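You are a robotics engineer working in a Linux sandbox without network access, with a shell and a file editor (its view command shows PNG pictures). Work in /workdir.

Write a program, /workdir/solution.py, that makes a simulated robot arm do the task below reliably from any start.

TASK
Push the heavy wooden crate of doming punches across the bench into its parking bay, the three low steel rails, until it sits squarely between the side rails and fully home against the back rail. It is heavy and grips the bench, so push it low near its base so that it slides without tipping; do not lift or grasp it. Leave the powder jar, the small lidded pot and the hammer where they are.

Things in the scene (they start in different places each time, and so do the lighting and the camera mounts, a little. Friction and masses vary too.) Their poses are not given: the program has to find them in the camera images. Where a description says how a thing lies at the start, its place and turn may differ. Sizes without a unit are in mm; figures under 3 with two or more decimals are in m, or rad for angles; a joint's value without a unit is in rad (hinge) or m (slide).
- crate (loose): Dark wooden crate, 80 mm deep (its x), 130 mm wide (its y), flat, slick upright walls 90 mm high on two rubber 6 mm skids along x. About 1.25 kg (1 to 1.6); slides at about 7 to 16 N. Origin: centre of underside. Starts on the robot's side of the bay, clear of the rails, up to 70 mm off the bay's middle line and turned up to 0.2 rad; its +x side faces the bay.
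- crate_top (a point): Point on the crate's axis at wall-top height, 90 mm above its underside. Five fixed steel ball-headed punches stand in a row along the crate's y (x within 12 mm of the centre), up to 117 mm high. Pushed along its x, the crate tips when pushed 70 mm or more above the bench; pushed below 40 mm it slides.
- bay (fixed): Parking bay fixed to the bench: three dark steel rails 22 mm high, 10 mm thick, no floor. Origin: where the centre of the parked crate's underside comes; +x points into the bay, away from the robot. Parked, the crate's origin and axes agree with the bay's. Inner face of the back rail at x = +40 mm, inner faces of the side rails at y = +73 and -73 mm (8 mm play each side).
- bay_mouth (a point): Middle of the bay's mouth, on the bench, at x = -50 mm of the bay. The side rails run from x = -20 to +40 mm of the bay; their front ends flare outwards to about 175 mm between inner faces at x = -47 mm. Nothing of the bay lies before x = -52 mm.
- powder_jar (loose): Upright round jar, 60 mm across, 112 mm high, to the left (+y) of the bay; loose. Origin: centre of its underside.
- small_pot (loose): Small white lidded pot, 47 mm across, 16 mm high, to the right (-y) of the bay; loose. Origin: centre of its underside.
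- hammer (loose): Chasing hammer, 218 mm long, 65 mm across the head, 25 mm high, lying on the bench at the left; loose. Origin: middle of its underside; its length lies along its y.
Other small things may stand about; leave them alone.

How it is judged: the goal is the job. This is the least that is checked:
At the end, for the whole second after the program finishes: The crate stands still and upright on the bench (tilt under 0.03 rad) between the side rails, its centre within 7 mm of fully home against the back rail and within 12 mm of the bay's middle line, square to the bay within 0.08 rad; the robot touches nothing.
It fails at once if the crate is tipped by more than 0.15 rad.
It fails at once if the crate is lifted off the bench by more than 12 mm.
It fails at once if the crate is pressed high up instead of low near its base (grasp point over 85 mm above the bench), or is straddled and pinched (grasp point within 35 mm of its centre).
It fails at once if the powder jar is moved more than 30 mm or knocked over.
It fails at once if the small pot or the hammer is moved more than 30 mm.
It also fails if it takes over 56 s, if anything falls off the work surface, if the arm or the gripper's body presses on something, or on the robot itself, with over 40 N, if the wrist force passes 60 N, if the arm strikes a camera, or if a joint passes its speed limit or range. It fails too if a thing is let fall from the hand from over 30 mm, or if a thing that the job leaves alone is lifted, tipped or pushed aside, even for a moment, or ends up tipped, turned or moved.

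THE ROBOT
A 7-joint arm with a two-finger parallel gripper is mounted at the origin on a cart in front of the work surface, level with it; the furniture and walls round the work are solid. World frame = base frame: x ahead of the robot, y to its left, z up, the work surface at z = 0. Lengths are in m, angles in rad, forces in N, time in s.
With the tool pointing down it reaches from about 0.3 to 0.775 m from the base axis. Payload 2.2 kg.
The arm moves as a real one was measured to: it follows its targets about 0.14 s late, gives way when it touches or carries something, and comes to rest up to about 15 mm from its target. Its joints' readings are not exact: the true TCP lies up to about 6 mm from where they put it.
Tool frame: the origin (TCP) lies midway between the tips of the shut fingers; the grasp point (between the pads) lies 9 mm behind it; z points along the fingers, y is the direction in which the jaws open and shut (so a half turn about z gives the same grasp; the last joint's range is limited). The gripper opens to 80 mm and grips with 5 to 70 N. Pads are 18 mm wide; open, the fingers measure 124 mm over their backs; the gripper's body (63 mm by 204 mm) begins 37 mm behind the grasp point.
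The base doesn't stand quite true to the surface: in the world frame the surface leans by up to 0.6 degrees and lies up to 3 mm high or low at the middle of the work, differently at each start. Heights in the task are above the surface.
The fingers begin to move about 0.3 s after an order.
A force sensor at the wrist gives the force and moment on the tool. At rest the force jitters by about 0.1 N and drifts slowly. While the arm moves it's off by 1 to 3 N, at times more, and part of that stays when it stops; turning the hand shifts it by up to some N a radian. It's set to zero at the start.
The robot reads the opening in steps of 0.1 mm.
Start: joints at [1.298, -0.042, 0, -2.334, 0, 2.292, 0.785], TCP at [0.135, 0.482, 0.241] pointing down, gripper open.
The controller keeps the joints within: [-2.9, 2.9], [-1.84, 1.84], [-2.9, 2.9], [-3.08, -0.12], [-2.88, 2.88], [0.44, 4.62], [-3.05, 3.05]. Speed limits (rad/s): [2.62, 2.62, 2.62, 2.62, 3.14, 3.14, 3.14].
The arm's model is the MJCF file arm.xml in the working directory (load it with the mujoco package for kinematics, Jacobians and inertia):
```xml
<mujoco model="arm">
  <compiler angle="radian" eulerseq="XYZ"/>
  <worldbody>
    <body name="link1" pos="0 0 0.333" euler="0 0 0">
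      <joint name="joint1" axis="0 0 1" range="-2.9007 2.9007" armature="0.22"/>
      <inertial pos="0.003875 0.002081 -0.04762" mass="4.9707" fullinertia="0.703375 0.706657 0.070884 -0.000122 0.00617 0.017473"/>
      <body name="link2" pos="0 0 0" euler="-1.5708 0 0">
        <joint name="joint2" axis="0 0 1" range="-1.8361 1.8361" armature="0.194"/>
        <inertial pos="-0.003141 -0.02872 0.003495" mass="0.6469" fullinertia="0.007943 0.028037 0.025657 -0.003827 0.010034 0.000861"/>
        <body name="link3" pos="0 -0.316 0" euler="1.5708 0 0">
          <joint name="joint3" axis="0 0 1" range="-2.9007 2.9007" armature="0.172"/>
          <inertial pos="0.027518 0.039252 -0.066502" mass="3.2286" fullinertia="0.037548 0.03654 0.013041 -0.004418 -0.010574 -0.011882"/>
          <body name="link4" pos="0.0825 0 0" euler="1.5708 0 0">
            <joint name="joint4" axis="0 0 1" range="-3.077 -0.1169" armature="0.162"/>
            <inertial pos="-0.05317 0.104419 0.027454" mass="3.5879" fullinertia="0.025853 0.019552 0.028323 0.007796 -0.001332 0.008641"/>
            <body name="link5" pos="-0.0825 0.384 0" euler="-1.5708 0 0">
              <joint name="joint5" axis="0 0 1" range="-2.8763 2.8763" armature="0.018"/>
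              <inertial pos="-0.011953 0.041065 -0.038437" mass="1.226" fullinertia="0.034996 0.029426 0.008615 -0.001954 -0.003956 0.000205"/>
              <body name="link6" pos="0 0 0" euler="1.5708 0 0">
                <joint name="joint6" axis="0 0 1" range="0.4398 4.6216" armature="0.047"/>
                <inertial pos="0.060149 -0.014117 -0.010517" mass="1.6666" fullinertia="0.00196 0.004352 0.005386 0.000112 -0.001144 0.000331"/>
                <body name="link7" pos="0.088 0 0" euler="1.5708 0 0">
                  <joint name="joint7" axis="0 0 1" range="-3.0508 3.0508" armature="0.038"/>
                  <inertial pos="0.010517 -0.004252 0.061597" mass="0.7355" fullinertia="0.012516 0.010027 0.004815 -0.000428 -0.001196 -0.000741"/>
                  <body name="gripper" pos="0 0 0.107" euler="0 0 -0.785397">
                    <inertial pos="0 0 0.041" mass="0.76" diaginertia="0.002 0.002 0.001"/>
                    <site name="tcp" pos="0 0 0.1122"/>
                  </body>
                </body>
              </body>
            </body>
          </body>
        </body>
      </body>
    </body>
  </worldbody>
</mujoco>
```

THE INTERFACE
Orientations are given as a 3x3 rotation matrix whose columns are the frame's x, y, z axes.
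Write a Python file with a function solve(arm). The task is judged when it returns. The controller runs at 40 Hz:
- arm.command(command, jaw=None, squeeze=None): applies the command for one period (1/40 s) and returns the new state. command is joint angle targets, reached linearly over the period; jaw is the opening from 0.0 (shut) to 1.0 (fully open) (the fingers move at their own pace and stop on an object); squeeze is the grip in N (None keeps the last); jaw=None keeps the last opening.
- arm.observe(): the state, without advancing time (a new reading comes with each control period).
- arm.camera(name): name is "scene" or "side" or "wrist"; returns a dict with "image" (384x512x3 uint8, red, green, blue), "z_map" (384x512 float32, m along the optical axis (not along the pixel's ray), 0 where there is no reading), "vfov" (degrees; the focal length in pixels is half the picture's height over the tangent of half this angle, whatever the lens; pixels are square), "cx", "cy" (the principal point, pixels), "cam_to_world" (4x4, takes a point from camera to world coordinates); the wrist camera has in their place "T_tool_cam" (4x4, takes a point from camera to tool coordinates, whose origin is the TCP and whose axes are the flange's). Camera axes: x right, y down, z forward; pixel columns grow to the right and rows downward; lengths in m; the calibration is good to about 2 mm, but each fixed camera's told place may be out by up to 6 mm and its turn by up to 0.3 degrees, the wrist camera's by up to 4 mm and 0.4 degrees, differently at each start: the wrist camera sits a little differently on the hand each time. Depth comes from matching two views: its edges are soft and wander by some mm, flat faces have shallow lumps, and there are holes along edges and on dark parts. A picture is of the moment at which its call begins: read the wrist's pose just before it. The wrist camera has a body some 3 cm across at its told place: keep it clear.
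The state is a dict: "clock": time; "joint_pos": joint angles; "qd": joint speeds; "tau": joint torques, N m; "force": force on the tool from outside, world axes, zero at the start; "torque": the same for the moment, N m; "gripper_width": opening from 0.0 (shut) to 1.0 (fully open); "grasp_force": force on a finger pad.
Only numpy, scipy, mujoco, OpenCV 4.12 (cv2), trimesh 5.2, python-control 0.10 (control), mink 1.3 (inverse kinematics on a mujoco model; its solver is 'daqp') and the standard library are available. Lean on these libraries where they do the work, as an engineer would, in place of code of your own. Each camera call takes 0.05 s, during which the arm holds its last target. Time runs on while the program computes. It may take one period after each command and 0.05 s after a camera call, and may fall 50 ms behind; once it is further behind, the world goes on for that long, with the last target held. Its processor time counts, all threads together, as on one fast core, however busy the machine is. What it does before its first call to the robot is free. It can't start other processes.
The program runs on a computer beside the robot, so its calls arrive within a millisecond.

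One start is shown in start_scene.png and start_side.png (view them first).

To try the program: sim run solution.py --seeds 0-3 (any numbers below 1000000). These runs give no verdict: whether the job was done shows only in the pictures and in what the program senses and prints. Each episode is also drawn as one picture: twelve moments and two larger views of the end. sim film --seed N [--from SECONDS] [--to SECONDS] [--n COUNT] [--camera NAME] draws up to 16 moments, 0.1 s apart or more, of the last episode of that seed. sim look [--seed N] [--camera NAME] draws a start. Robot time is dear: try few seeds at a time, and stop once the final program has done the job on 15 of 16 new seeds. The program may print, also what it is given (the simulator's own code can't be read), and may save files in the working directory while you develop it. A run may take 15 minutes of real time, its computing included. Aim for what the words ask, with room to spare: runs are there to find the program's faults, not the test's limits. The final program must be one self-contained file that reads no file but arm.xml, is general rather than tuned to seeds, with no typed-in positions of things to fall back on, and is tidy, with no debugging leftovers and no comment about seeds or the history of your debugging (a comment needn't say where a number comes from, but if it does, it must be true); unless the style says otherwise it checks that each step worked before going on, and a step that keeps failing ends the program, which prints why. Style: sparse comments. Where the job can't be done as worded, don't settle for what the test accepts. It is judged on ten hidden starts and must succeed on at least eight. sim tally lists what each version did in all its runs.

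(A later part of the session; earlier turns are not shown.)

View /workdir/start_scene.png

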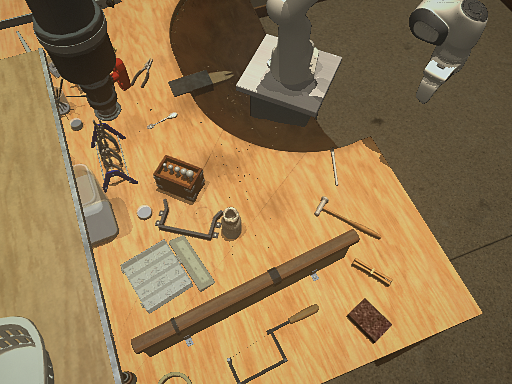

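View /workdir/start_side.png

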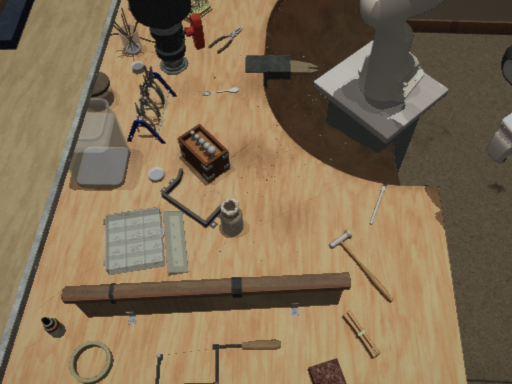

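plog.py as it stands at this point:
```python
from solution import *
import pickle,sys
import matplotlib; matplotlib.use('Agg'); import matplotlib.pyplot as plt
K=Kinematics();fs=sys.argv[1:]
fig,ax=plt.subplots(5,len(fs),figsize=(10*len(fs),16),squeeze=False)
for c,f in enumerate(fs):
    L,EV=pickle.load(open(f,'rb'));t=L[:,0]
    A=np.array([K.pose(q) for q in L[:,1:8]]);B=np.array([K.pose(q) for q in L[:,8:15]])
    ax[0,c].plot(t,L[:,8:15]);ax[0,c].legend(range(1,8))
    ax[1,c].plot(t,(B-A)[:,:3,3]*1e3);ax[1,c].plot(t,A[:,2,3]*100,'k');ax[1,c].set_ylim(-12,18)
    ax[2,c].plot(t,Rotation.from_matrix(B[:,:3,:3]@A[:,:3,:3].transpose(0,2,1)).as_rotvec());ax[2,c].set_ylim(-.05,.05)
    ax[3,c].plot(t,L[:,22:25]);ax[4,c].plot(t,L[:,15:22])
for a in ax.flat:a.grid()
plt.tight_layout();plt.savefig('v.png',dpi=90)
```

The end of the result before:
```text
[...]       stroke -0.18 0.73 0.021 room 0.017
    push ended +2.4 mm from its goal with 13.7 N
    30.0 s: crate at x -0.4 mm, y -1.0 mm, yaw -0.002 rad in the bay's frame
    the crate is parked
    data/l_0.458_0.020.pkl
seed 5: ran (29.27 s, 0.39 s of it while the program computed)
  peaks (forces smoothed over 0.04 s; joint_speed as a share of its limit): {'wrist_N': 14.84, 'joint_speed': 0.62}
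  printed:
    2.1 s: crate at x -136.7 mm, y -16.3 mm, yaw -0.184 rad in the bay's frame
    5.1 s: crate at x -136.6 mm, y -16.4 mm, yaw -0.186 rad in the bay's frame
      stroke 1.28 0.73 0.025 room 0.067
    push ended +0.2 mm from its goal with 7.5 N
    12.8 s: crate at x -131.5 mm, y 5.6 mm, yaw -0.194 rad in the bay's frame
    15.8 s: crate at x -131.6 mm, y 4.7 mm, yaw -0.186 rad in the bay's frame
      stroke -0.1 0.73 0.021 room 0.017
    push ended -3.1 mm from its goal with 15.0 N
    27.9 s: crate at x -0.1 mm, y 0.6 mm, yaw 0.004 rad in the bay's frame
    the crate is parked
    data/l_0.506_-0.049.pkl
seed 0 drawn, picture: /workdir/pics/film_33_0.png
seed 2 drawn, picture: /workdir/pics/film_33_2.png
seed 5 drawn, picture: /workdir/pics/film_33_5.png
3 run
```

```bash
cd /workdir; python plog.py data/l_0.458_0.020.pkl data/l_0.506_-0.049.pkl; sim film --seed 2 --from 7.5 --to 11.5 --n 8 --camera wrist; sim film --seed 0 --from 24 --to 33 --n 12 --camera side
```

View /workdir/v.png

View /workdir/pics/film_33_0.png

```text
picture: /workdir/pics/part_0_2.png
picture: /workdir/pics/part_1_0.png
```

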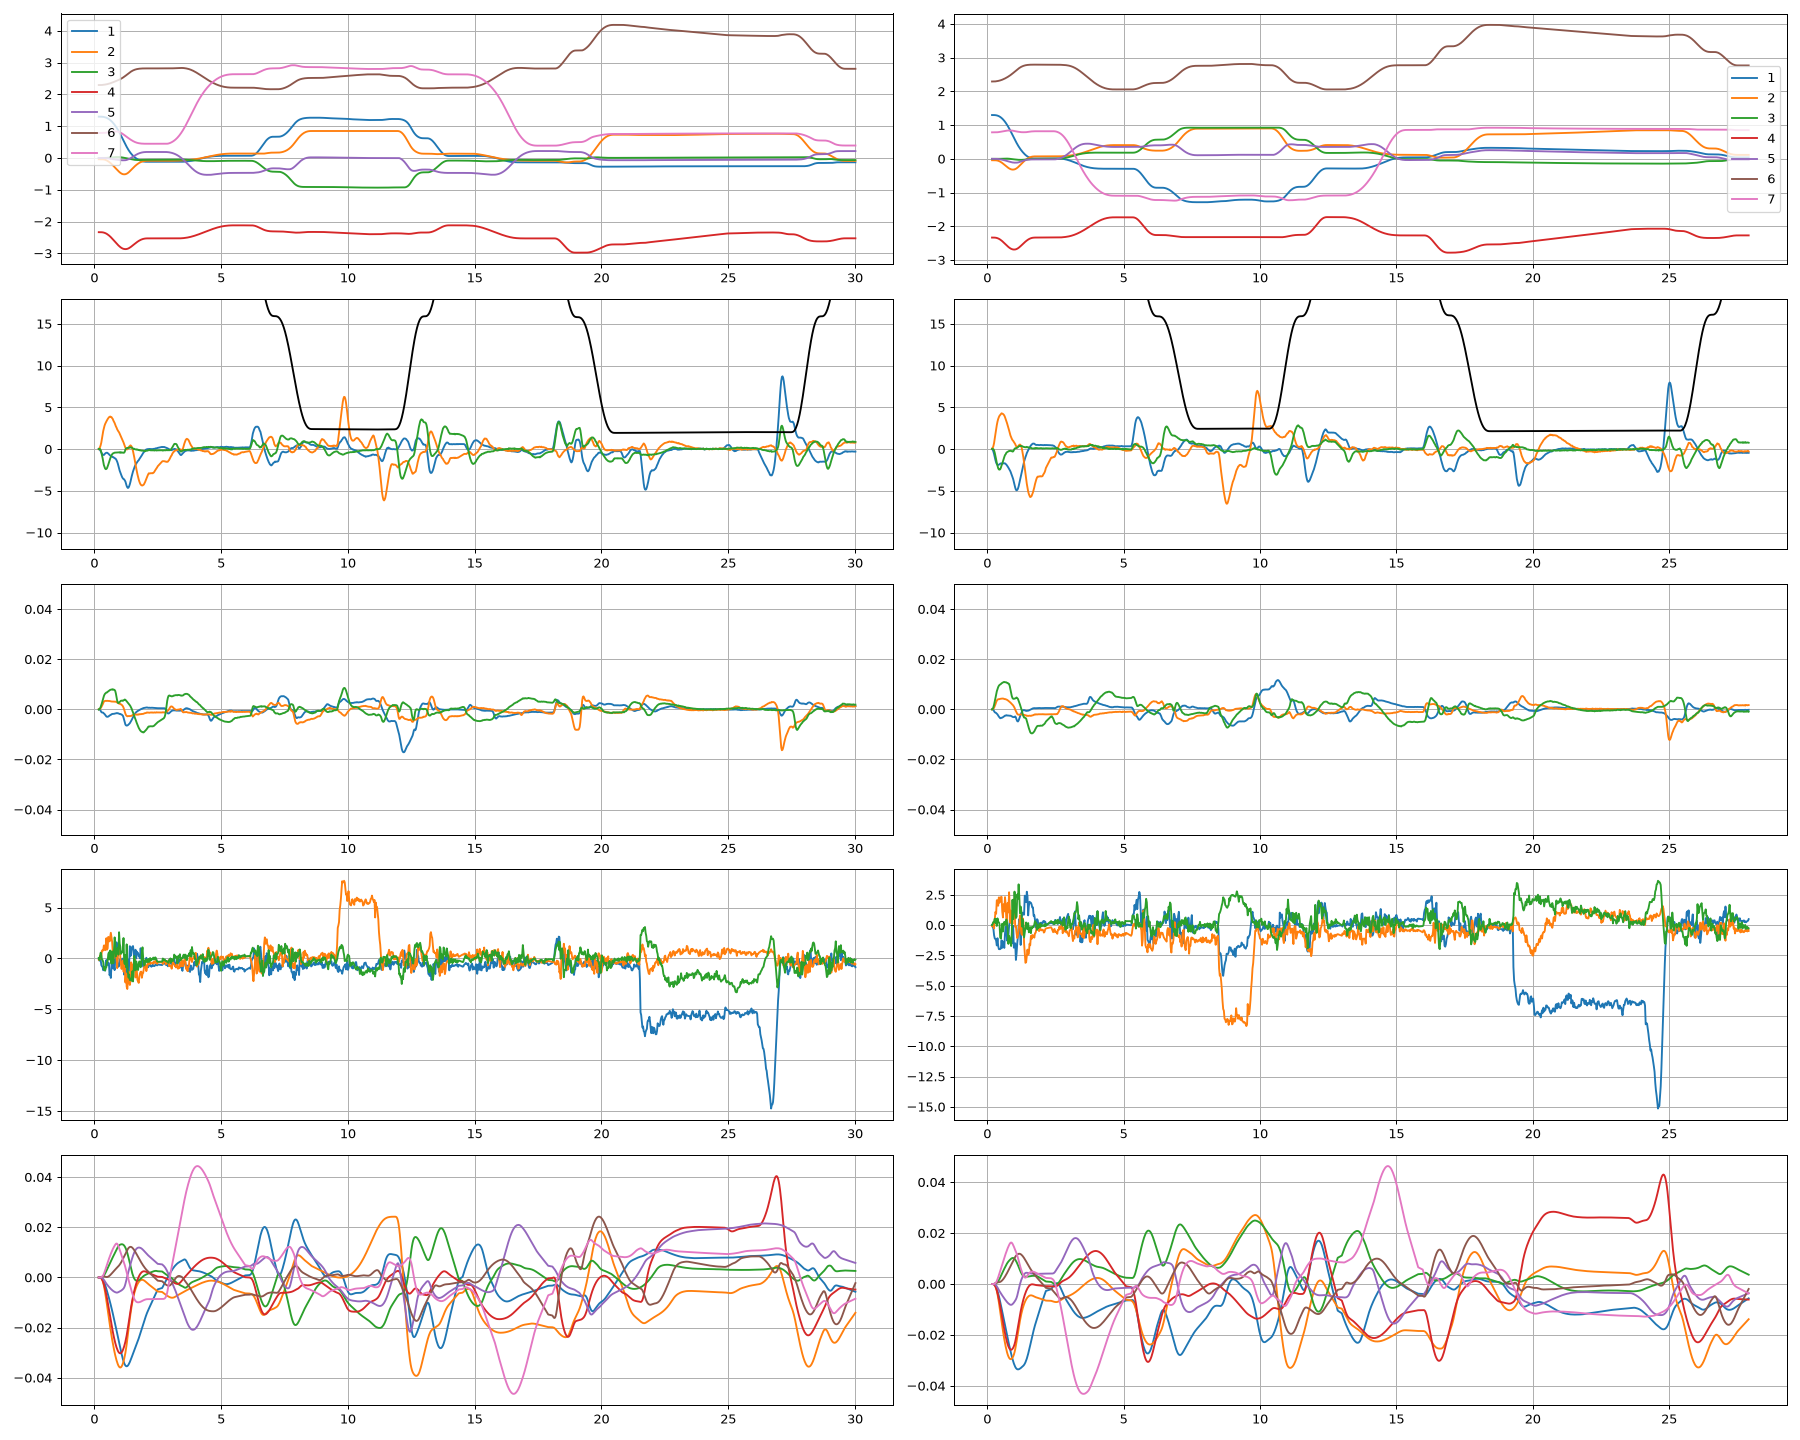

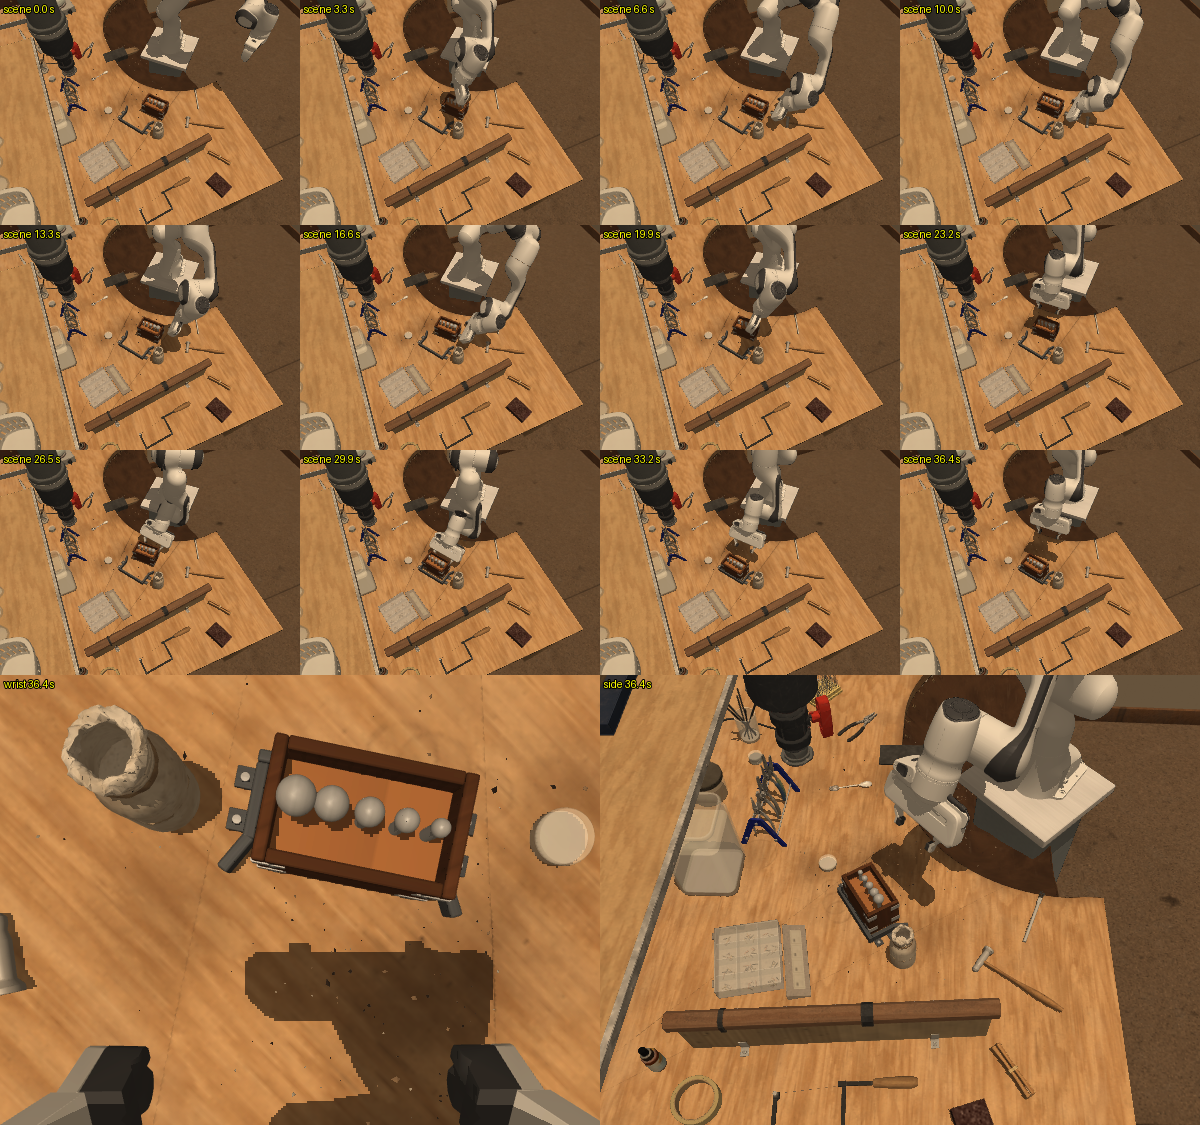

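View /workdir/pics/part_0_2.png

View /workdir/pics/part_1_0.png

```bash
cd /workdir; cat solution.py
```

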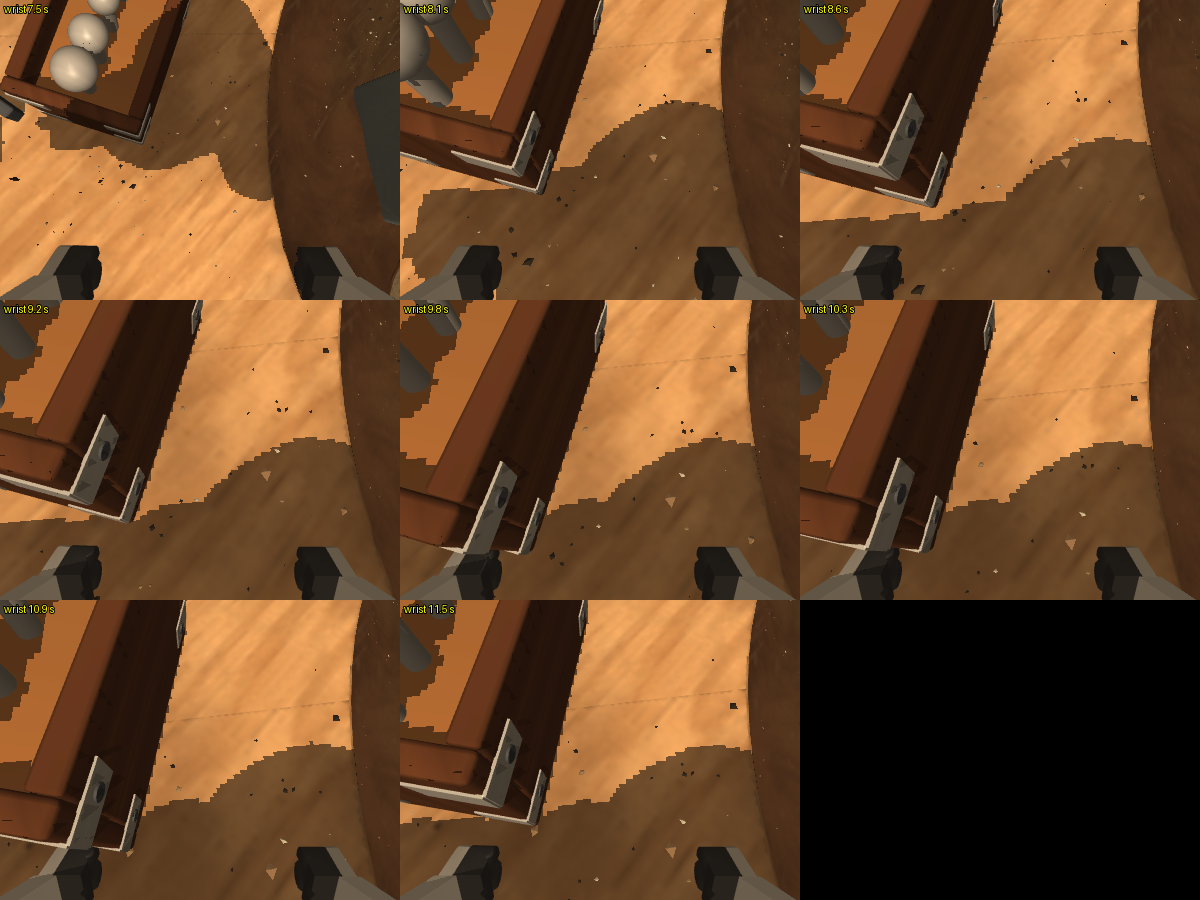

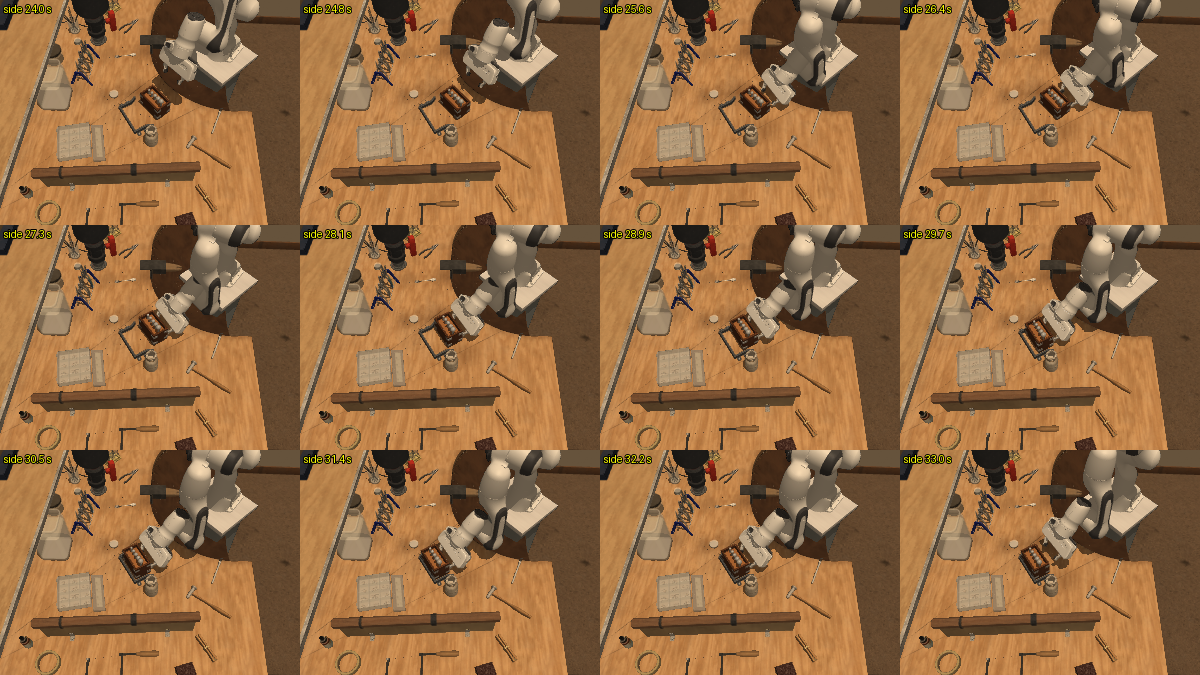

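```text
"""Push the crate of punches into its bay.

The hand is open and tilted, so its fingertips meet the crate low down while its body stays clear.
A crate off the middle line is first nudged sideways with one finger; both fingers then push it home.
Planar poses are (x, y, yaw). Sides: +1 is the crate's left, -1 its right, 0 its rear.
"""
from dataclasses import dataclass
from itertools import product

import cv2
import mink
import mujoco
import numpy as np
from scipy.interpolate import CubicSpline
from scipy.optimize import least_squares
from scipy.spatial import cKDTree
from scipy.spatial.transform import Rotation, Slerp

DT = 1 / 40
LAST_START = 44.0

CRATE_HALF = np.array([0.040, 0.065])
RIM_HEIGHT, RAIL_HEIGHT = 0.090, 0.022
RIM = np.array([[-36, -61], [36, -61], [36, 61], [-36, 61], [-36, -61]]) * 1e-3
RAILS = np.array([[-47, 93], [-20, 78], [45, 78], [45, -78], [-20, -78], [-47, -93]]) * 1e-3
OUTSIDE_BAY = -0.080
LINED_UP = 0.010
PARKED = np.array([0.004, 0.009, 0.04])

TIP_REACH = 0.005
FINGER_OFFSET = 0.047
# Boxes (centre, half size) in the tool frame: fingers, body, wrist.
HAND_BOXES = np.array([[[0, 0, -0.023], [0.011, 0.062, 0.023]],
                       [[0, 0, -0.079], [0.032, 0.102, 0.033]],
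                       [[0, 0, -0.195], [0.050, 0.050, 0.085]]])

LOOK_TILT, LOOK_HEIGHT = np.radians(22), 0.36
PUSH_TILT, PUSH_HEIGHT = np.radians(42), 0.021
HOVER_HEIGHT, HOVER_BACK, HOVER_BLEND = 0.16, 0.035, 0.6
STANDOFF, OVERTRAVEL = 0.018, 0.014
MAX_NUDGE = 0.045
WANTED_CLEARANCE, LEAST_CLEARANCE = 0.012, 0.003
PUSH_SPEED, SEAT_SPEED = 0.032, 0.008
TOUCH_FORCE, JAM_FORCE, SEAT_FORCE = 10.0, 30.0, 8.0


class Failure(Exception):
    pass


def rot2(angle):
    return np.array([[np.cos(angle), -np.sin(angle)], [np.sin(angle), np.cos(angle)]])


def to_local(points, pose):
    return (points - pose[:2]) @ rot2(pose[2])


def to_world(points, pose):
    return points @ rot2(pose[2]).T + pose[:2]


def hand_rotation(heading, tilt):
    return Rotation.from_euler("ZYX", [heading, -tilt, np.pi]).as_matrix()


def ease(seconds):
    s = np.linspace(0, 1, round(seconds / DT) + 1)[1:]
    return s**3 * (10 - 15 * s + 6 * s**2)


class Kinematics:
    REST = np.array([0, 0.3, 0, -2.2, 0, 2.8, 0.785])
    REST_WEIGHT = 0.02 * np.array([0.3, 0.3, 1, 0.3, 1, 0.3, 0.3])

    def __init__(self):
        self.model = mujoco.MjModel.from_xml_path("arm.xml")
        self.model.jnt_range += [0.1, -0.1]
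        self.config = mink.Configuration(self.model)
        self.task = mink.FrameTask("tcp", "site", 4.0, 0.3)
        self.limits = [mink.ConfigurationLimit(self.model)]

    def pose(self, q):
        self.config.update(q)
        return self.config.get_transform_frame_to_world("tcp", "site").as_matrix()

    def dynamics(self, q):
        """Inertia matrix and flange Jacobian."""
        self.config.update(q)
        jacobian = np.zeros((6, 7))
        mujoco.mj_jacBody(self.model, self.config.data, jacobian[:3], jacobian[3:], self.model.body("gripper").id)
        return self.config.get_inertia_matrix(), jacobian

    def pull(self, q, position, rotation, steps, damping):
        self.config.update(q)
        self.task.set_target(mink.SE3.from_rotation_and_translation(mink.SO3.from_matrix(rotation), position))
        for _ in range(steps):
            dq = mink.solve_ik(self.config, [self.task], 1.0, "daqp", damping=damping, limits=self.limits)
            self.config.integrate_inplace(dq, 1.0)
        return self.config.q.copy()

    def follow(self, q, position, rotation, steps=2):
        """Joint angles close to q for a pose."""
        q = self.pull(q, position, rotation, steps, 1e-4)
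        if np.linalg.norm(self.pose(q)[:3, 3] - position) > 0.003:
            raise Failure(f"cannot reach {position.round(3)}")
        return q

    def blend(self, start, goal):
        """Joint path over 0..1 that keeps the TCP near a straight line, damped against singularities."""
        a, b = self.pose(start), self.pose(goal)
        turn = Slerp([0, 1], Rotation.from_matrix([a[:3, :3], b[:3, :3]]))
        knots = np.linspace(0, 1, 11)
        return CubicSpline(knots, [self.pull(start + s * (goal - start), (a + s * (b - a))[:3, 3],
                                             turn(s).as_matrix(), 4, 0.01) for s in knots])

    def solve(self, position, rotation):
        """Joint angles for a pose, in a comfortable posture away from the joint limits."""
        def residual(q):
            T = self.pose(q)
            turn = Rotation.from_matrix(T[:3, :3] @ rotation.T).as_rotvec()
            return np.r_[T[:3, 3] - position, 0.3 * turn, self.REST_WEIGHT * (q - self.REST)]

        bounds = self.model.jnt_range.T + [[0.1], [-0.1]]
        q = least_squares(residual, self.REST, bounds=bounds, ftol=1e-4).x
        return self.follow(q, position, rotation, steps=4)


class Robot:
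    """Joint servo that makes up for the arm's lag, friction and give, using a model of its impedance."""
    JOINT_STIFFNESS = np.diag([40, 27, 42, 19, 25, 23, 7])
    JOINT_DAMPING = np.diag([5, 5.5, 5, 4, 2, 2, 0.7])
    HAND_STIFFNESS = np.diag([400] * 3 + [12] * 3)
    HAND_DAMPING = np.diag([36] * 3 + [1.4] * 3)
    FRICTION = np.array([1.0, 1.0, 0.5, 0.75, 0.5, 0.3, 0.2])
    KP, KI, KD = 1.2, 5.0, 7.0
    PEAK_SPEED = 1.6

    def __init__(self, arm, kin):
        self.arm, self.kin = arm, kin
        self.state = arm.observe()
        self.q = np.array(self.state["joint_pos"])
        self.speed = np.zeros(7)
        self.trim = np.zeros(7)

    def tcp(self):
        return self.kin.pose(self.state["joint_pos"])

    def step(self, q):
        error = self.q - self.state["joint_pos"]
        speed = (q - self.q) / DT
        acceleration = (speed - self.speed) / DT + self.KD * (self.speed - self.state["qd"])
        inertia, J = self.kin.dynamics(q)
        torque = (inertia @ acceleration + (self.JOINT_DAMPING + J.T @ self.HAND_DAMPING @ J) @ speed
                  + self.FRICTION * np.tanh(speed / 0.01))
        lead = np.linalg.solve(self.JOINT_STIFFNESS + J.T @ self.HAND_STIFFNESS @ J, torque)
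        self.trim = np.clip(self.trim + self.KI * DT * error, -0.15, 0.15)
        self.q, self.speed = q, speed
        target = q + lead + self.KP * error + self.trim
        self.state = self.arm.command(np.clip(target, *self.kin.model.jnt_range.T), jaw=1.0)

    def hold(self, seconds):
        for _ in range(round(seconds / DT)):
            self.step(self.q)

    def glide(self, goal, seconds=1.0, max_force=np.inf):
        """Move smoothly to the joint angles goal. Returns False if stopped by a touch."""
        path, zero = self.kin.blend(self.q, goal), np.array(self.state["force"])
        fastest = np.abs(np.diff(path(ease(1.0)), axis=0)).max() / DT
        for q in path(ease(max(seconds, fastest / self.PEAK_SPEED))):
            self.step(q)
            if np.linalg.norm(self.state["force"] - zero) > max_force:
                return False
        return True


def cloud(shot, cam_to_world):
    depth = shot["z_map"]
    focal = depth.shape[0] / 2 / np.tan(np.radians(shot["vfov"]) / 2)
    v, u = 2 * np.array(np.nonzero(depth[::2, ::2]))
    rays = np.c_[(u - shot["cx"]) / focal, (v - shot["cy"]) / focal, np.ones(len(u))]
    return (rays * depth[v, u, None]) @ cam_to_world[:3, :3].T + cam_to_world[:3, 3]


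def fit_bench(points):
    """The bench plane (a, b, c), with z = a x + b y + c, and the points' heights above it."""
    basis = np.c_[points[:, :2], np.ones(len(points))]
    low = np.flatnonzero(np.abs(points[:, 2]) < 0.03)[::5]
    if len(low) < 200:
        raise Failure("the bench is not in view")
    plane = np.array([0, 0, np.median(points[low, 2])])
    for band in (0.010, 0.006, 0.004, 0.003):
        near = low[np.abs(points[low, 2] - basis[low] @ plane) < band]
        plane = np.linalg.lstsq(basis[near], points[near, 2], rcond=None)[0]
    return plane, points[:, 2] - basis @ plane


def without_strays(points, radius):
    """Drops the sparse false points that stereo depth leaves along edges."""
    return points[cKDTree(points).query_ball_point(points, radius, return_length=True) >= 8]


def line_distance(points, line):
    edges = np.diff(line, axis=0)
    offsets = points[:, None] - line[:-1]
    along = np.clip((offsets * edges).sum(-1) / (edges**2).sum(-1), 0, 1)
    return np.linalg.norm(offsets - along[..., None] * edges, axis=-1).min(1)


def crate_distance(points):
    return (np.abs(points) - CRATE_HALF).max(-1)


def match_shape(points, distance, margin, cell, name):
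    """Rough pose of the shape distance(xy) < 0 that is best filled by points and has an empty border."""
    if len(points) < 50:
        raise Failure(f"the {name} is not in view")
    corner = points.min(0) - 0.05
    cells = ((points - corner) // cell).astype(int)
    image = np.zeros(cells.max(0) + 15, np.float32)
    image[tuple(cells.T)] = 1
    n = int(0.13 / cell)
    grid = np.stack(np.mgrid[-n:n + 1, -n:n + 1], -1) * cell
    matches = []
    for yaw in np.linspace(-0.7, 0.7, 19):
        d = distance(grid.reshape(-1, 2) @ rot2(yaw)).reshape(grid.shape[:2])
        inside, border = d < 0, (d > cell) & (d < margin)
        kernel = np.float32(inside / inside.sum() - border / border.sum())
        score = cv2.filter2D(image, -1, kernel, borderType=cv2.BORDER_CONSTANT)
        peak = np.unravel_index(score.argmax(), score.shape)
        matches.append((score[peak], *(corner + (np.array(peak) + 0.5) * cell), yaw))
    score, *pose = max(matches)
    if score < 0.45:
        raise Failure(f"cannot recognise the {name} (match {score:.2f})")
    return np.array(pose)


def fit_outline(points, line, name):
    pose = match_shape(points, lambda xy: line_distance(xy, line) - 0.005, 0.010, 0.004, name)
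    for band in (0.015, 0.008):
        near = points[line_distance(to_local(points, pose), line) < band]
        pose = least_squares(lambda p: line_distance(to_local(near, p), line), pose,
                             loss="soft_l1", f_scale=0.005, x_scale=[1, 1, 15], ftol=1e-4).x
    return pose


def survey(arm):
    """The crate's rough pose, and points on the tall things round it, from the fixed cameras."""
    tops, tall = [], []
    for shot in [arm.camera(name) for name in ("scene", "side")]:
        points = cloud(shot, shot["cam_to_world"])
        points = points[(points[:, 0] > 0.3) & (np.hypot(points[:, 0], points[:, 1]) < 0.9)]
        _, height = fit_bench(points)
        tops.append(points[(height > 0.07) & (height < 0.125), :2])
        tall.append(without_strays(points[height > 0.14], 0.012))
    return match_shape(np.vstack(tops), crate_distance, 0.03, 0.008, "crate"), np.vstack(tall)


@dataclass
class View:
    side: int
    crate: np.ndarray
    bay: np.ndarray
    bench: np.ndarray

    @property
    def offset(self):
        """The crate's pose in the bay's frame."""
        return np.r_[to_local(self.crate[:2], self.bay), self.crate[2] - self.bay[2]]


@dataclass
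class Stroke:
    """A straight, level push of the TCP from start to end."""
    start: np.ndarray
    end: np.ndarray
    heading: float
    tilt: float
    height: float
    bench: np.ndarray

    @property
    def length(self):
        return np.linalg.norm(self.end - self.start)

    @property
    def direction(self):
        return np.r_[rot2(self.heading)[:, 0], 0]

    def pose(self, travel, lift=0.0):
        """TCP position and rotation; as lift goes from 0 to 1 the hand rises, backs off and straightens."""
        xy = self.start + (self.end - self.start) * travel / self.length - lift * HOVER_BACK * self.direction[:2]
        z = self.bench @ np.r_[xy, 1] + self.height + lift * (HOVER_HEIGHT - self.height)
        return np.r_[xy, z], hand_rotation(self.heading, self.tilt + lift * HOVER_BLEND * (LOOK_TILT - self.tilt))

    def clearance(self, points):
        poses = [self.pose(t) for t in np.linspace(0, self.length, 5)]
        poses += [self.pose(0, lift) for lift in (0.3, 0.6, 1.0)]
        points = points[np.linalg.norm(points - poses[2][0], axis=1) < 0.4]
        gaps = np.ones(len(points))
        for position, rotation in poses:
            local = (points - position) @ rotation
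            for centre, half in HAND_BOXES:
                gaps = np.minimum(gaps, np.linalg.norm(np.maximum(np.abs(local - centre) - half, 0), axis=1))
        return gaps.min(initial=1.0)


def nudge_strokes(view):
    """Sideways pushes with the finger nearer the bay, so the hand's body stays back from the jar."""
    side, (_, y, yaw) = view.side, view.offset
    distance = abs(y) / np.ceil(abs(y) / MAX_NUDGE)
    options = product((0, 0.1, 0.2), (0, 0.007), (PUSH_TILT, np.radians(36)), (0.025, 0.032))
    for extra_slant, setback, tilt, height in options:
        slant = min(np.clip(side * yaw, 0.08, 0.2) + extra_slant, side * yaw + 0.28)
        frame = np.r_[view.crate[:2], view.bay[2] + side * slant]
        skew = side * yaw - slant
        # Aiming off centre, in proportion to the skew, turns the crate square to the finger.
        across = 0.025 * skew - setback - FINGER_OFFSET
        face = CRATE_HALF[1] + TIP_REACH
        start = np.array([across, side * (face + STANDOFF + 0.025 * abs(skew))])
        end = np.array([across, side * (face - distance / np.cos(slant))])
        yield Stroke(to_world(start, frame), to_world(end, frame), frame[2] - side * np.pi / 2,
                     tilt, height, view.bench)


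def home_strokes(view):
    """Two-finger pushes on the rear face, ending where the crate should meet the back rail."""
    rear = to_world(np.array([[-1, 1], [-1, -1]]) * CRATE_HALF, view.offset)
    for tilt, height in product((PUSH_TILT, np.radians(36)), (PUSH_HEIGHT, 0.031)):
        start = np.array([rear[:, 0].min() - TIP_REACH - STANDOFF, rear[:, 1].mean()])
        end = np.array([-CRATE_HALF[0] - TIP_REACH, 0])
        yield Stroke(to_world(start, view.bay), to_world(end, view.bay), view.bay[2], tilt, height, view.bench)


def clearest(strokes, obstacles):
    """The first stroke with ample room, or else the one with the most."""
    tried = []
    for stroke in strokes:
        tried.append((stroke.clearance(obstacles), stroke))
        if tried[-1][0] >= WANTED_CLEARANCE:
            break
    room, stroke = max(tried, key=lambda item: item[0])
    if room < LEAST_CLEARANCE:
        raise Failure("no room for the hand beside the crate")
    return stroke


class Job:
    def __init__(self, arm):
        self.kin = Kinematics()
        self.arm = arm
        self.robot = Robot(arm, self.kin)
        self.tool_cam = arm.camera("wrist")["T_tool_cam"]
        crate, tall = survey(arm)
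        self.obstacles = {"tall": tall}
        self.look_centre = to_world(np.array([0.06, 0]), crate)
        self.bays = {}

    def look(self, side):
        """Look down from the side to be pushed, so that camera and fingers share the arm's errors."""
        rotation = hand_rotation(-side * np.pi / 2, LOOK_TILT)
        position = np.r_[self.look_centre, LOOK_HEIGHT] - rotation @ self.tool_cam[:3, 3]
        self.robot.glide(self.kin.solve(position, rotation))
        for tries_left in (2, 1, 0):
            self.robot.hold(0.35)
            try:
                return self.measure(side)
            except Failure:
                if not tries_left:
                    raise

    def measure(self, side):
        tcp = self.robot.tcp()
        points = cloud(self.arm.camera("wrist"), tcp @ self.tool_cam)
        bench, height = fit_bench(points)
        xy = points[:, :2]
        crate = fit_outline(xy[np.abs(height - RIM_HEIGHT) < 0.005], RIM, "crate")
        # A crate inside the bay hides the rails, so the earlier measurement is kept.
        if side not in self.bays or to_local(crate[:2], self.bays[side])[0] < OUTSIDE_BAY:
            self.bays[side] = fit_outline(xy[np.abs(height - RAIL_HEIGHT) < 0.005], RAILS, "bay")
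        raised = points[(height > 0.008) & (height < 0.14)]
        others = raised[crate_distance(to_local(raised[:, :2], crate)) > 0.03]
        self.obstacles[side] = without_strays(others, 0.004)
        view = View(side, crate, self.bays[side], bench)
        x, y, yaw = view.offset
        print(f"{self.robot.state['clock']:.1f} s: crate at x {x * 1e3:.1f} mm, y {y * 1e3:.1f} mm, "
              f"yaw {yaw:.3f} rad in the bay's frame")
        return view

    def slide(self, stroke, seat):
        """Push to the stroke's end, or with seat until the back rail resists. Returns the travel."""
        robot = self.robot
        zero = np.array(robot.state["force"])
        slow_from = stroke.length - (0.012 if seat else 0.005)
        end = stroke.pose(stroke.length)[0]
        travel, speed, limit, drags = 0.0, 0.0, JAM_FORCE, []
        while travel < stroke.length + OVERTRAVEL:
            wanted = PUSH_SPEED if travel < slow_from else SEAT_SPEED
            speed += np.clip(wanted - speed, -0.1 * DT, 0.1 * DT)
            travel += speed * DT
            robot.step(self.kin.follow(robot.q, *stroke.pose(travel)))
            force = np.linalg.norm(robot.state["force"] - zero)
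            if travel < slow_from:
                drags.append(force)
            elif seat and stroke.length > 0.06:
                limit = min(JAM_FORCE, np.median(drags[-20:]) + SEAT_FORCE)
            short = (end - robot.tcp()[:3, 3]) @ stroke.direction
            if force > limit or (short <= 0 and not seat):
                break
        print(f"push ended {-short * 1e3:+.1f} mm from its goal with {force:.1f} N")
        return travel

    def push(self, view):
        robot, kin = self.robot, self.kin
        if robot.state["clock"] > LAST_START:
            raise Failure("no time left for another push")
        strokes = nudge_strokes(view) if view.side else home_strokes(view)
        stroke = clearest(strokes, np.vstack(list(self.obstacles.values())))
        high, low = robot.q, kin.solve(*stroke.pose(0))

        def hover(q, travel):
            between = q + HOVER_BLEND * (high - q)
            return kin.pull(between, stroke.pose(travel, lift=1)[0], kin.pose(between)[:3, :3], 4, 0.01)

        robot.glide(hover(low, 0))
        back = 0.0
        if robot.glide(low, 1.5, TOUCH_FORCE):
            robot.hold(0.2)
            back = max(self.slide(stroke, seat=not view.side) - 0.025, 0)
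            robot.glide(kin.follow(robot.q, *stroke.pose(back), steps=4), 0.8)
        else:
            print("touched something on the way down")
        robot.glide(hover(robot.q, back), 1.2)

    def run(self):
        view = self.look(0)
        self.look_centre = (view.crate[:2] + view.bay[:2]) / 2
        for _ in range(6):
            x, y, _ = view.offset
            side = int(np.sign(y)) if abs(y) > LINED_UP and x < OUTSIDE_BAY else 0
            if side != view.side:
                view = self.look(side)
            self.push(view)
            view = self.look(side)
            if np.all(np.abs(view.offset) < PARKED):
                return
        raise Failure("the crate is still not home after repeated pushes")


def solve(arm):
    cv2.setNumThreads(1)
    try:
        Job(arm).run()
        print("the crate is parked")
    except Failure as reason:
        print(f"stopped: {reason}")
```

```bash
cd /workdir; python - <<'E'
s=open('solution.py').read()
a=s.index('def survey(');b=s.index('@dataclass\nclass View')
s=s[:a]+'''def survey(arm):
    """The crate's rough pose, and points on the tall things round it, from the fixed cameras."""
    raised = []
    for shot in [arm.camera(name) for name in ("scene", "side")]:
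        points = cloud(shot, shot["cam_to_world"])
        points = points[(points[:, 0] > 0.3) & (np.hypot(points[:, 0], points[:, 1]) < 0.9)]
        _, height = fit_bench(points)
        raised.append(np.c_[points, height][height > 0.05])
    points, height = np.vstack(raised)[:, :3], np.vstack(raised)[:, 3]
    crate = match_shape(points[(height > 0.07) & (height < 0.125), :2], crate_distance, 0.03, 0.008, "crate")
    # Lower things near the crate are left to the sharper wrist camera.
    wanted = (height > 0.14) | (np.linalg.norm(points[:, :2] - crate[:2], axis=1) > 0.23)
    return crate, without_strays(points[wanted], 0.008)


'''+s[b:]
s=s.replace("LAST_START = 44.0","LAST_START = 43.0")
s=s.replace("distance = abs(y) / np.ceil(abs(y) / MAX_NUDGE)","distance = abs(y) / np.ceil(abs(y) / MAX_NUDGE) - NUDGE_SHORT")
s=s.replace("MAX_NUDGE = 0.045","MAX_NUDGE, NUDGE_SHORT = 0.045, 0.002")
s=s.replace("PUSH_TILT, PUSH_HEIGHT = np.radians(42), 0.021","PUSH_TILTS = np.radians([42, 36])\nHOME_HEIGHTS, NUDGE_HEIGHTS = (0.021, 0.031), (0.025, 0.032)")
s=s.replace("(PUSH_TILT, np.radians(36)), (0.025, 0.032))","PUSH_TILTS, NUDGE_HEIGHTS)").replace("product((PUSH_TILT, np.radians(36)), (PUSH_HEIGHT, 0.031))","product(PUSH_TILTS, HOME_HEIGHTS)")
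s=s.replace('''        mujoco.mj_jacBody(self.model, self.config.data, jacobian[:3], jacobian[3:], self.model.body("gripper").id)
''','''        flange = self.model.body("gripper").id
        mujoco.mj_jacBody(self.model, self.config.data, jacobian[:3], jacobian[3:], flange)
''')
s=s.replace('''        for _ in range(6):
            x, y, _ =''','''        for _ in range(MAX_PUSHES):
            x, y, _ =''').replace("LAST_START = 43.0","LAST_START, MAX_PUSHES = 43.0, 6")
s=s.replace("RIM = np.array","# Centre lines of the crate's rim and of the rails' tops.\nRIM = np.array")
open('solution.py','w').write(s)
E
cat > t6.py <<'E'
import solution as S
from solution import *
import pickle,glob,time
np.set_printoptions(precision=3,suppress=True,linewidth=150)
class A:
    def __init__(s,d):s.d=d
    def camera(s,n):return s.d[n]
sc=[]
def mx(*a,**k):
    r=max(*a,**k)
    if isinstance(r,tuple) and len(r)==4: sc.append(r[0])
    return r
S.max=mx
g=np.random.default_rng(0);res=[]
for f in sorted(glob.glob('data/g_*')):
    c,tall=survey(A(pickle.load(open(f,'rb'))))
    tall=tall[(tall[:,2]>.14)|(tall[:,1]<-.27)|(tall[:,1]>.33)]
    for i in range(50):
        u=g.uniform;bay=np.array([u(.585,.74),u(-.135,.135),u(-.2,.2)]);off=np.array([u(-.14,-.105),u(-.07,.07),u(-.2,.2)])
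        v=View(int(np.sign(off[1])),np.r_[to_world(off[:2],bay),bay[2]+off[2]],bay,np.zeros(3))
        if abs(off[1])<.01: continue
        try: k=clearest(nudge_strokes(v),tall);r=k.clearance(tall)
        except Failure: r=0
        res.append([r,next(nudge_strokes(v)).clearance(tall),*v.crate,v.side])
print(np.array(sc));res=np.array(res);print(len(res),(res[:,1]<.012).sum(),(res[:,0]<.012).sum(),(res[:,0]==0).sum());print(res[res[:,0]<.012])
E
OMP_NUM_THREADS=1 python t6.py
```

```text
[0.936 0.914 0.948 0.907 0.91  0.916 0.936 0.928 0.927 0.898 0.961 0.912 0.915 0.943 0.922 0.96  0.941 0.946 0.926]
826 89 46 35
[[ 0.     0.     0.634  0.214 -0.011  1.   ]
 [ 0.     0.     0.562 -0.202  0.302 -1.   ]
 [ 0.     0.     0.574 -0.15   0.146 -1.   ]
 [ 0.     0.     0.619 -0.181  0.059 -1.   ]
 [ 0.011  0.     0.54  -0.14  -0.091 -1.   ]
 [ 0.     0.     0.516 -0.186  0.122 -1.   ]
 [ 0.     0.     0.571 -0.149  0.063 -1.   ]
 [ 0.     0.     0.59  -0.194  0.084 -1.   ]
 [ 0.     0.     0.601 -0.196  0.285 -1.   ]
 [ 0.009  0.     0.496 -0.163  0.141 -1.   ]
 [ 0.01   0.     0.594 -0.153 -0.024 -1.   ]
 [ 0.     0.     0.532 -0.168  0.084 -1.   ]
 [ 0.     0.     0.521 -0.187  0.273 -1.   ]
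 [ 0.     0.     0.505 -0.164  0.091 -1.   ]
 [ 0.     0.     0.537 -0.185  0.025 -1.   ]
 [ 0.006  0.     0.571 -0.148 -0.099 -1.   ]
 [ 0.     0.     0.472 -0.149  0.226 -1.   ]
 [ 0.     0.     0.541 -0.137  0.224 -1.   ]
 [ 0.     0.     0.518 -0.17   0.096 -1.   ]
 [ 0.     0.     0.528 -0.188 -0.037 -1.   ]
 [ 0.     0.     0.56  -0.164  0.062 -1.   ]
 [ 0.     0.     0.581 -0.163  0.288 -1.   ]
 [ 0.     0.     0.522 -0.186  0.103 -1.   ]
 [ 0.     0.     0.557 -0.139  0.37  -1.   ]
 [ 0.     0.     0.505 -0.171  0.195 -1.   ]
 [ 0.008  0.008  0.599 -0.156  0.031 -1.   ]
 [ 0.     0.     0.551 -0.18   0.229 -1.   ]
 [ 0.     0.     0.56  -0.167  0.159 -1.   ]
 [ 0.008  0.007  0.602 -0.164  0.3   -1.   ]
 [ 0.     0.     0.511 -0.168  0.078 -1.   ]
 [ 0.     0.     0.507 -0.13   0.372 -1.   ]
 [ 0.     0.     0.478 -0.162  0.217 -1.   ]
 [ 0.     0.     0.532 -0.193  0.104 -1.   ]
 [ 0.     0.     0.574 -0.167 -0.156 -1.   ]
 [ 0.01   0.     0.535 -0.122  0.264 -1.   ]
 [ 0.     0.     0.564 -0.207  0.066 -1.   ]
 [ 0.005  0.     0.502 -0.168  0.233 -1.   ]
 [ 0.01   0.007  0.603 -0.168  0.031 -1.   ]
 [ 0.006  0.     0.566 -0.182  0.134 -1.   ]
 [ 0.     0.     0.538 -0.161 -0.063 -1.   ]
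 [ 0.     0.     0.486 -0.165  0.135 -1.   ]
 [ 0.     0.     0.492 -0.165  0.181 -1.   ]
 [ 0.     0.     0.566 -0.154  0.302 -1.   ]
 [ 0.006  0.     0.619 -0.197  0.288 -1.   ]
 [ 0.     0.     0.468 -0.166  0.244 -1.   ]
 [ 0.     0.     0.548 -0.179 -0.152 -1.   ]]
```

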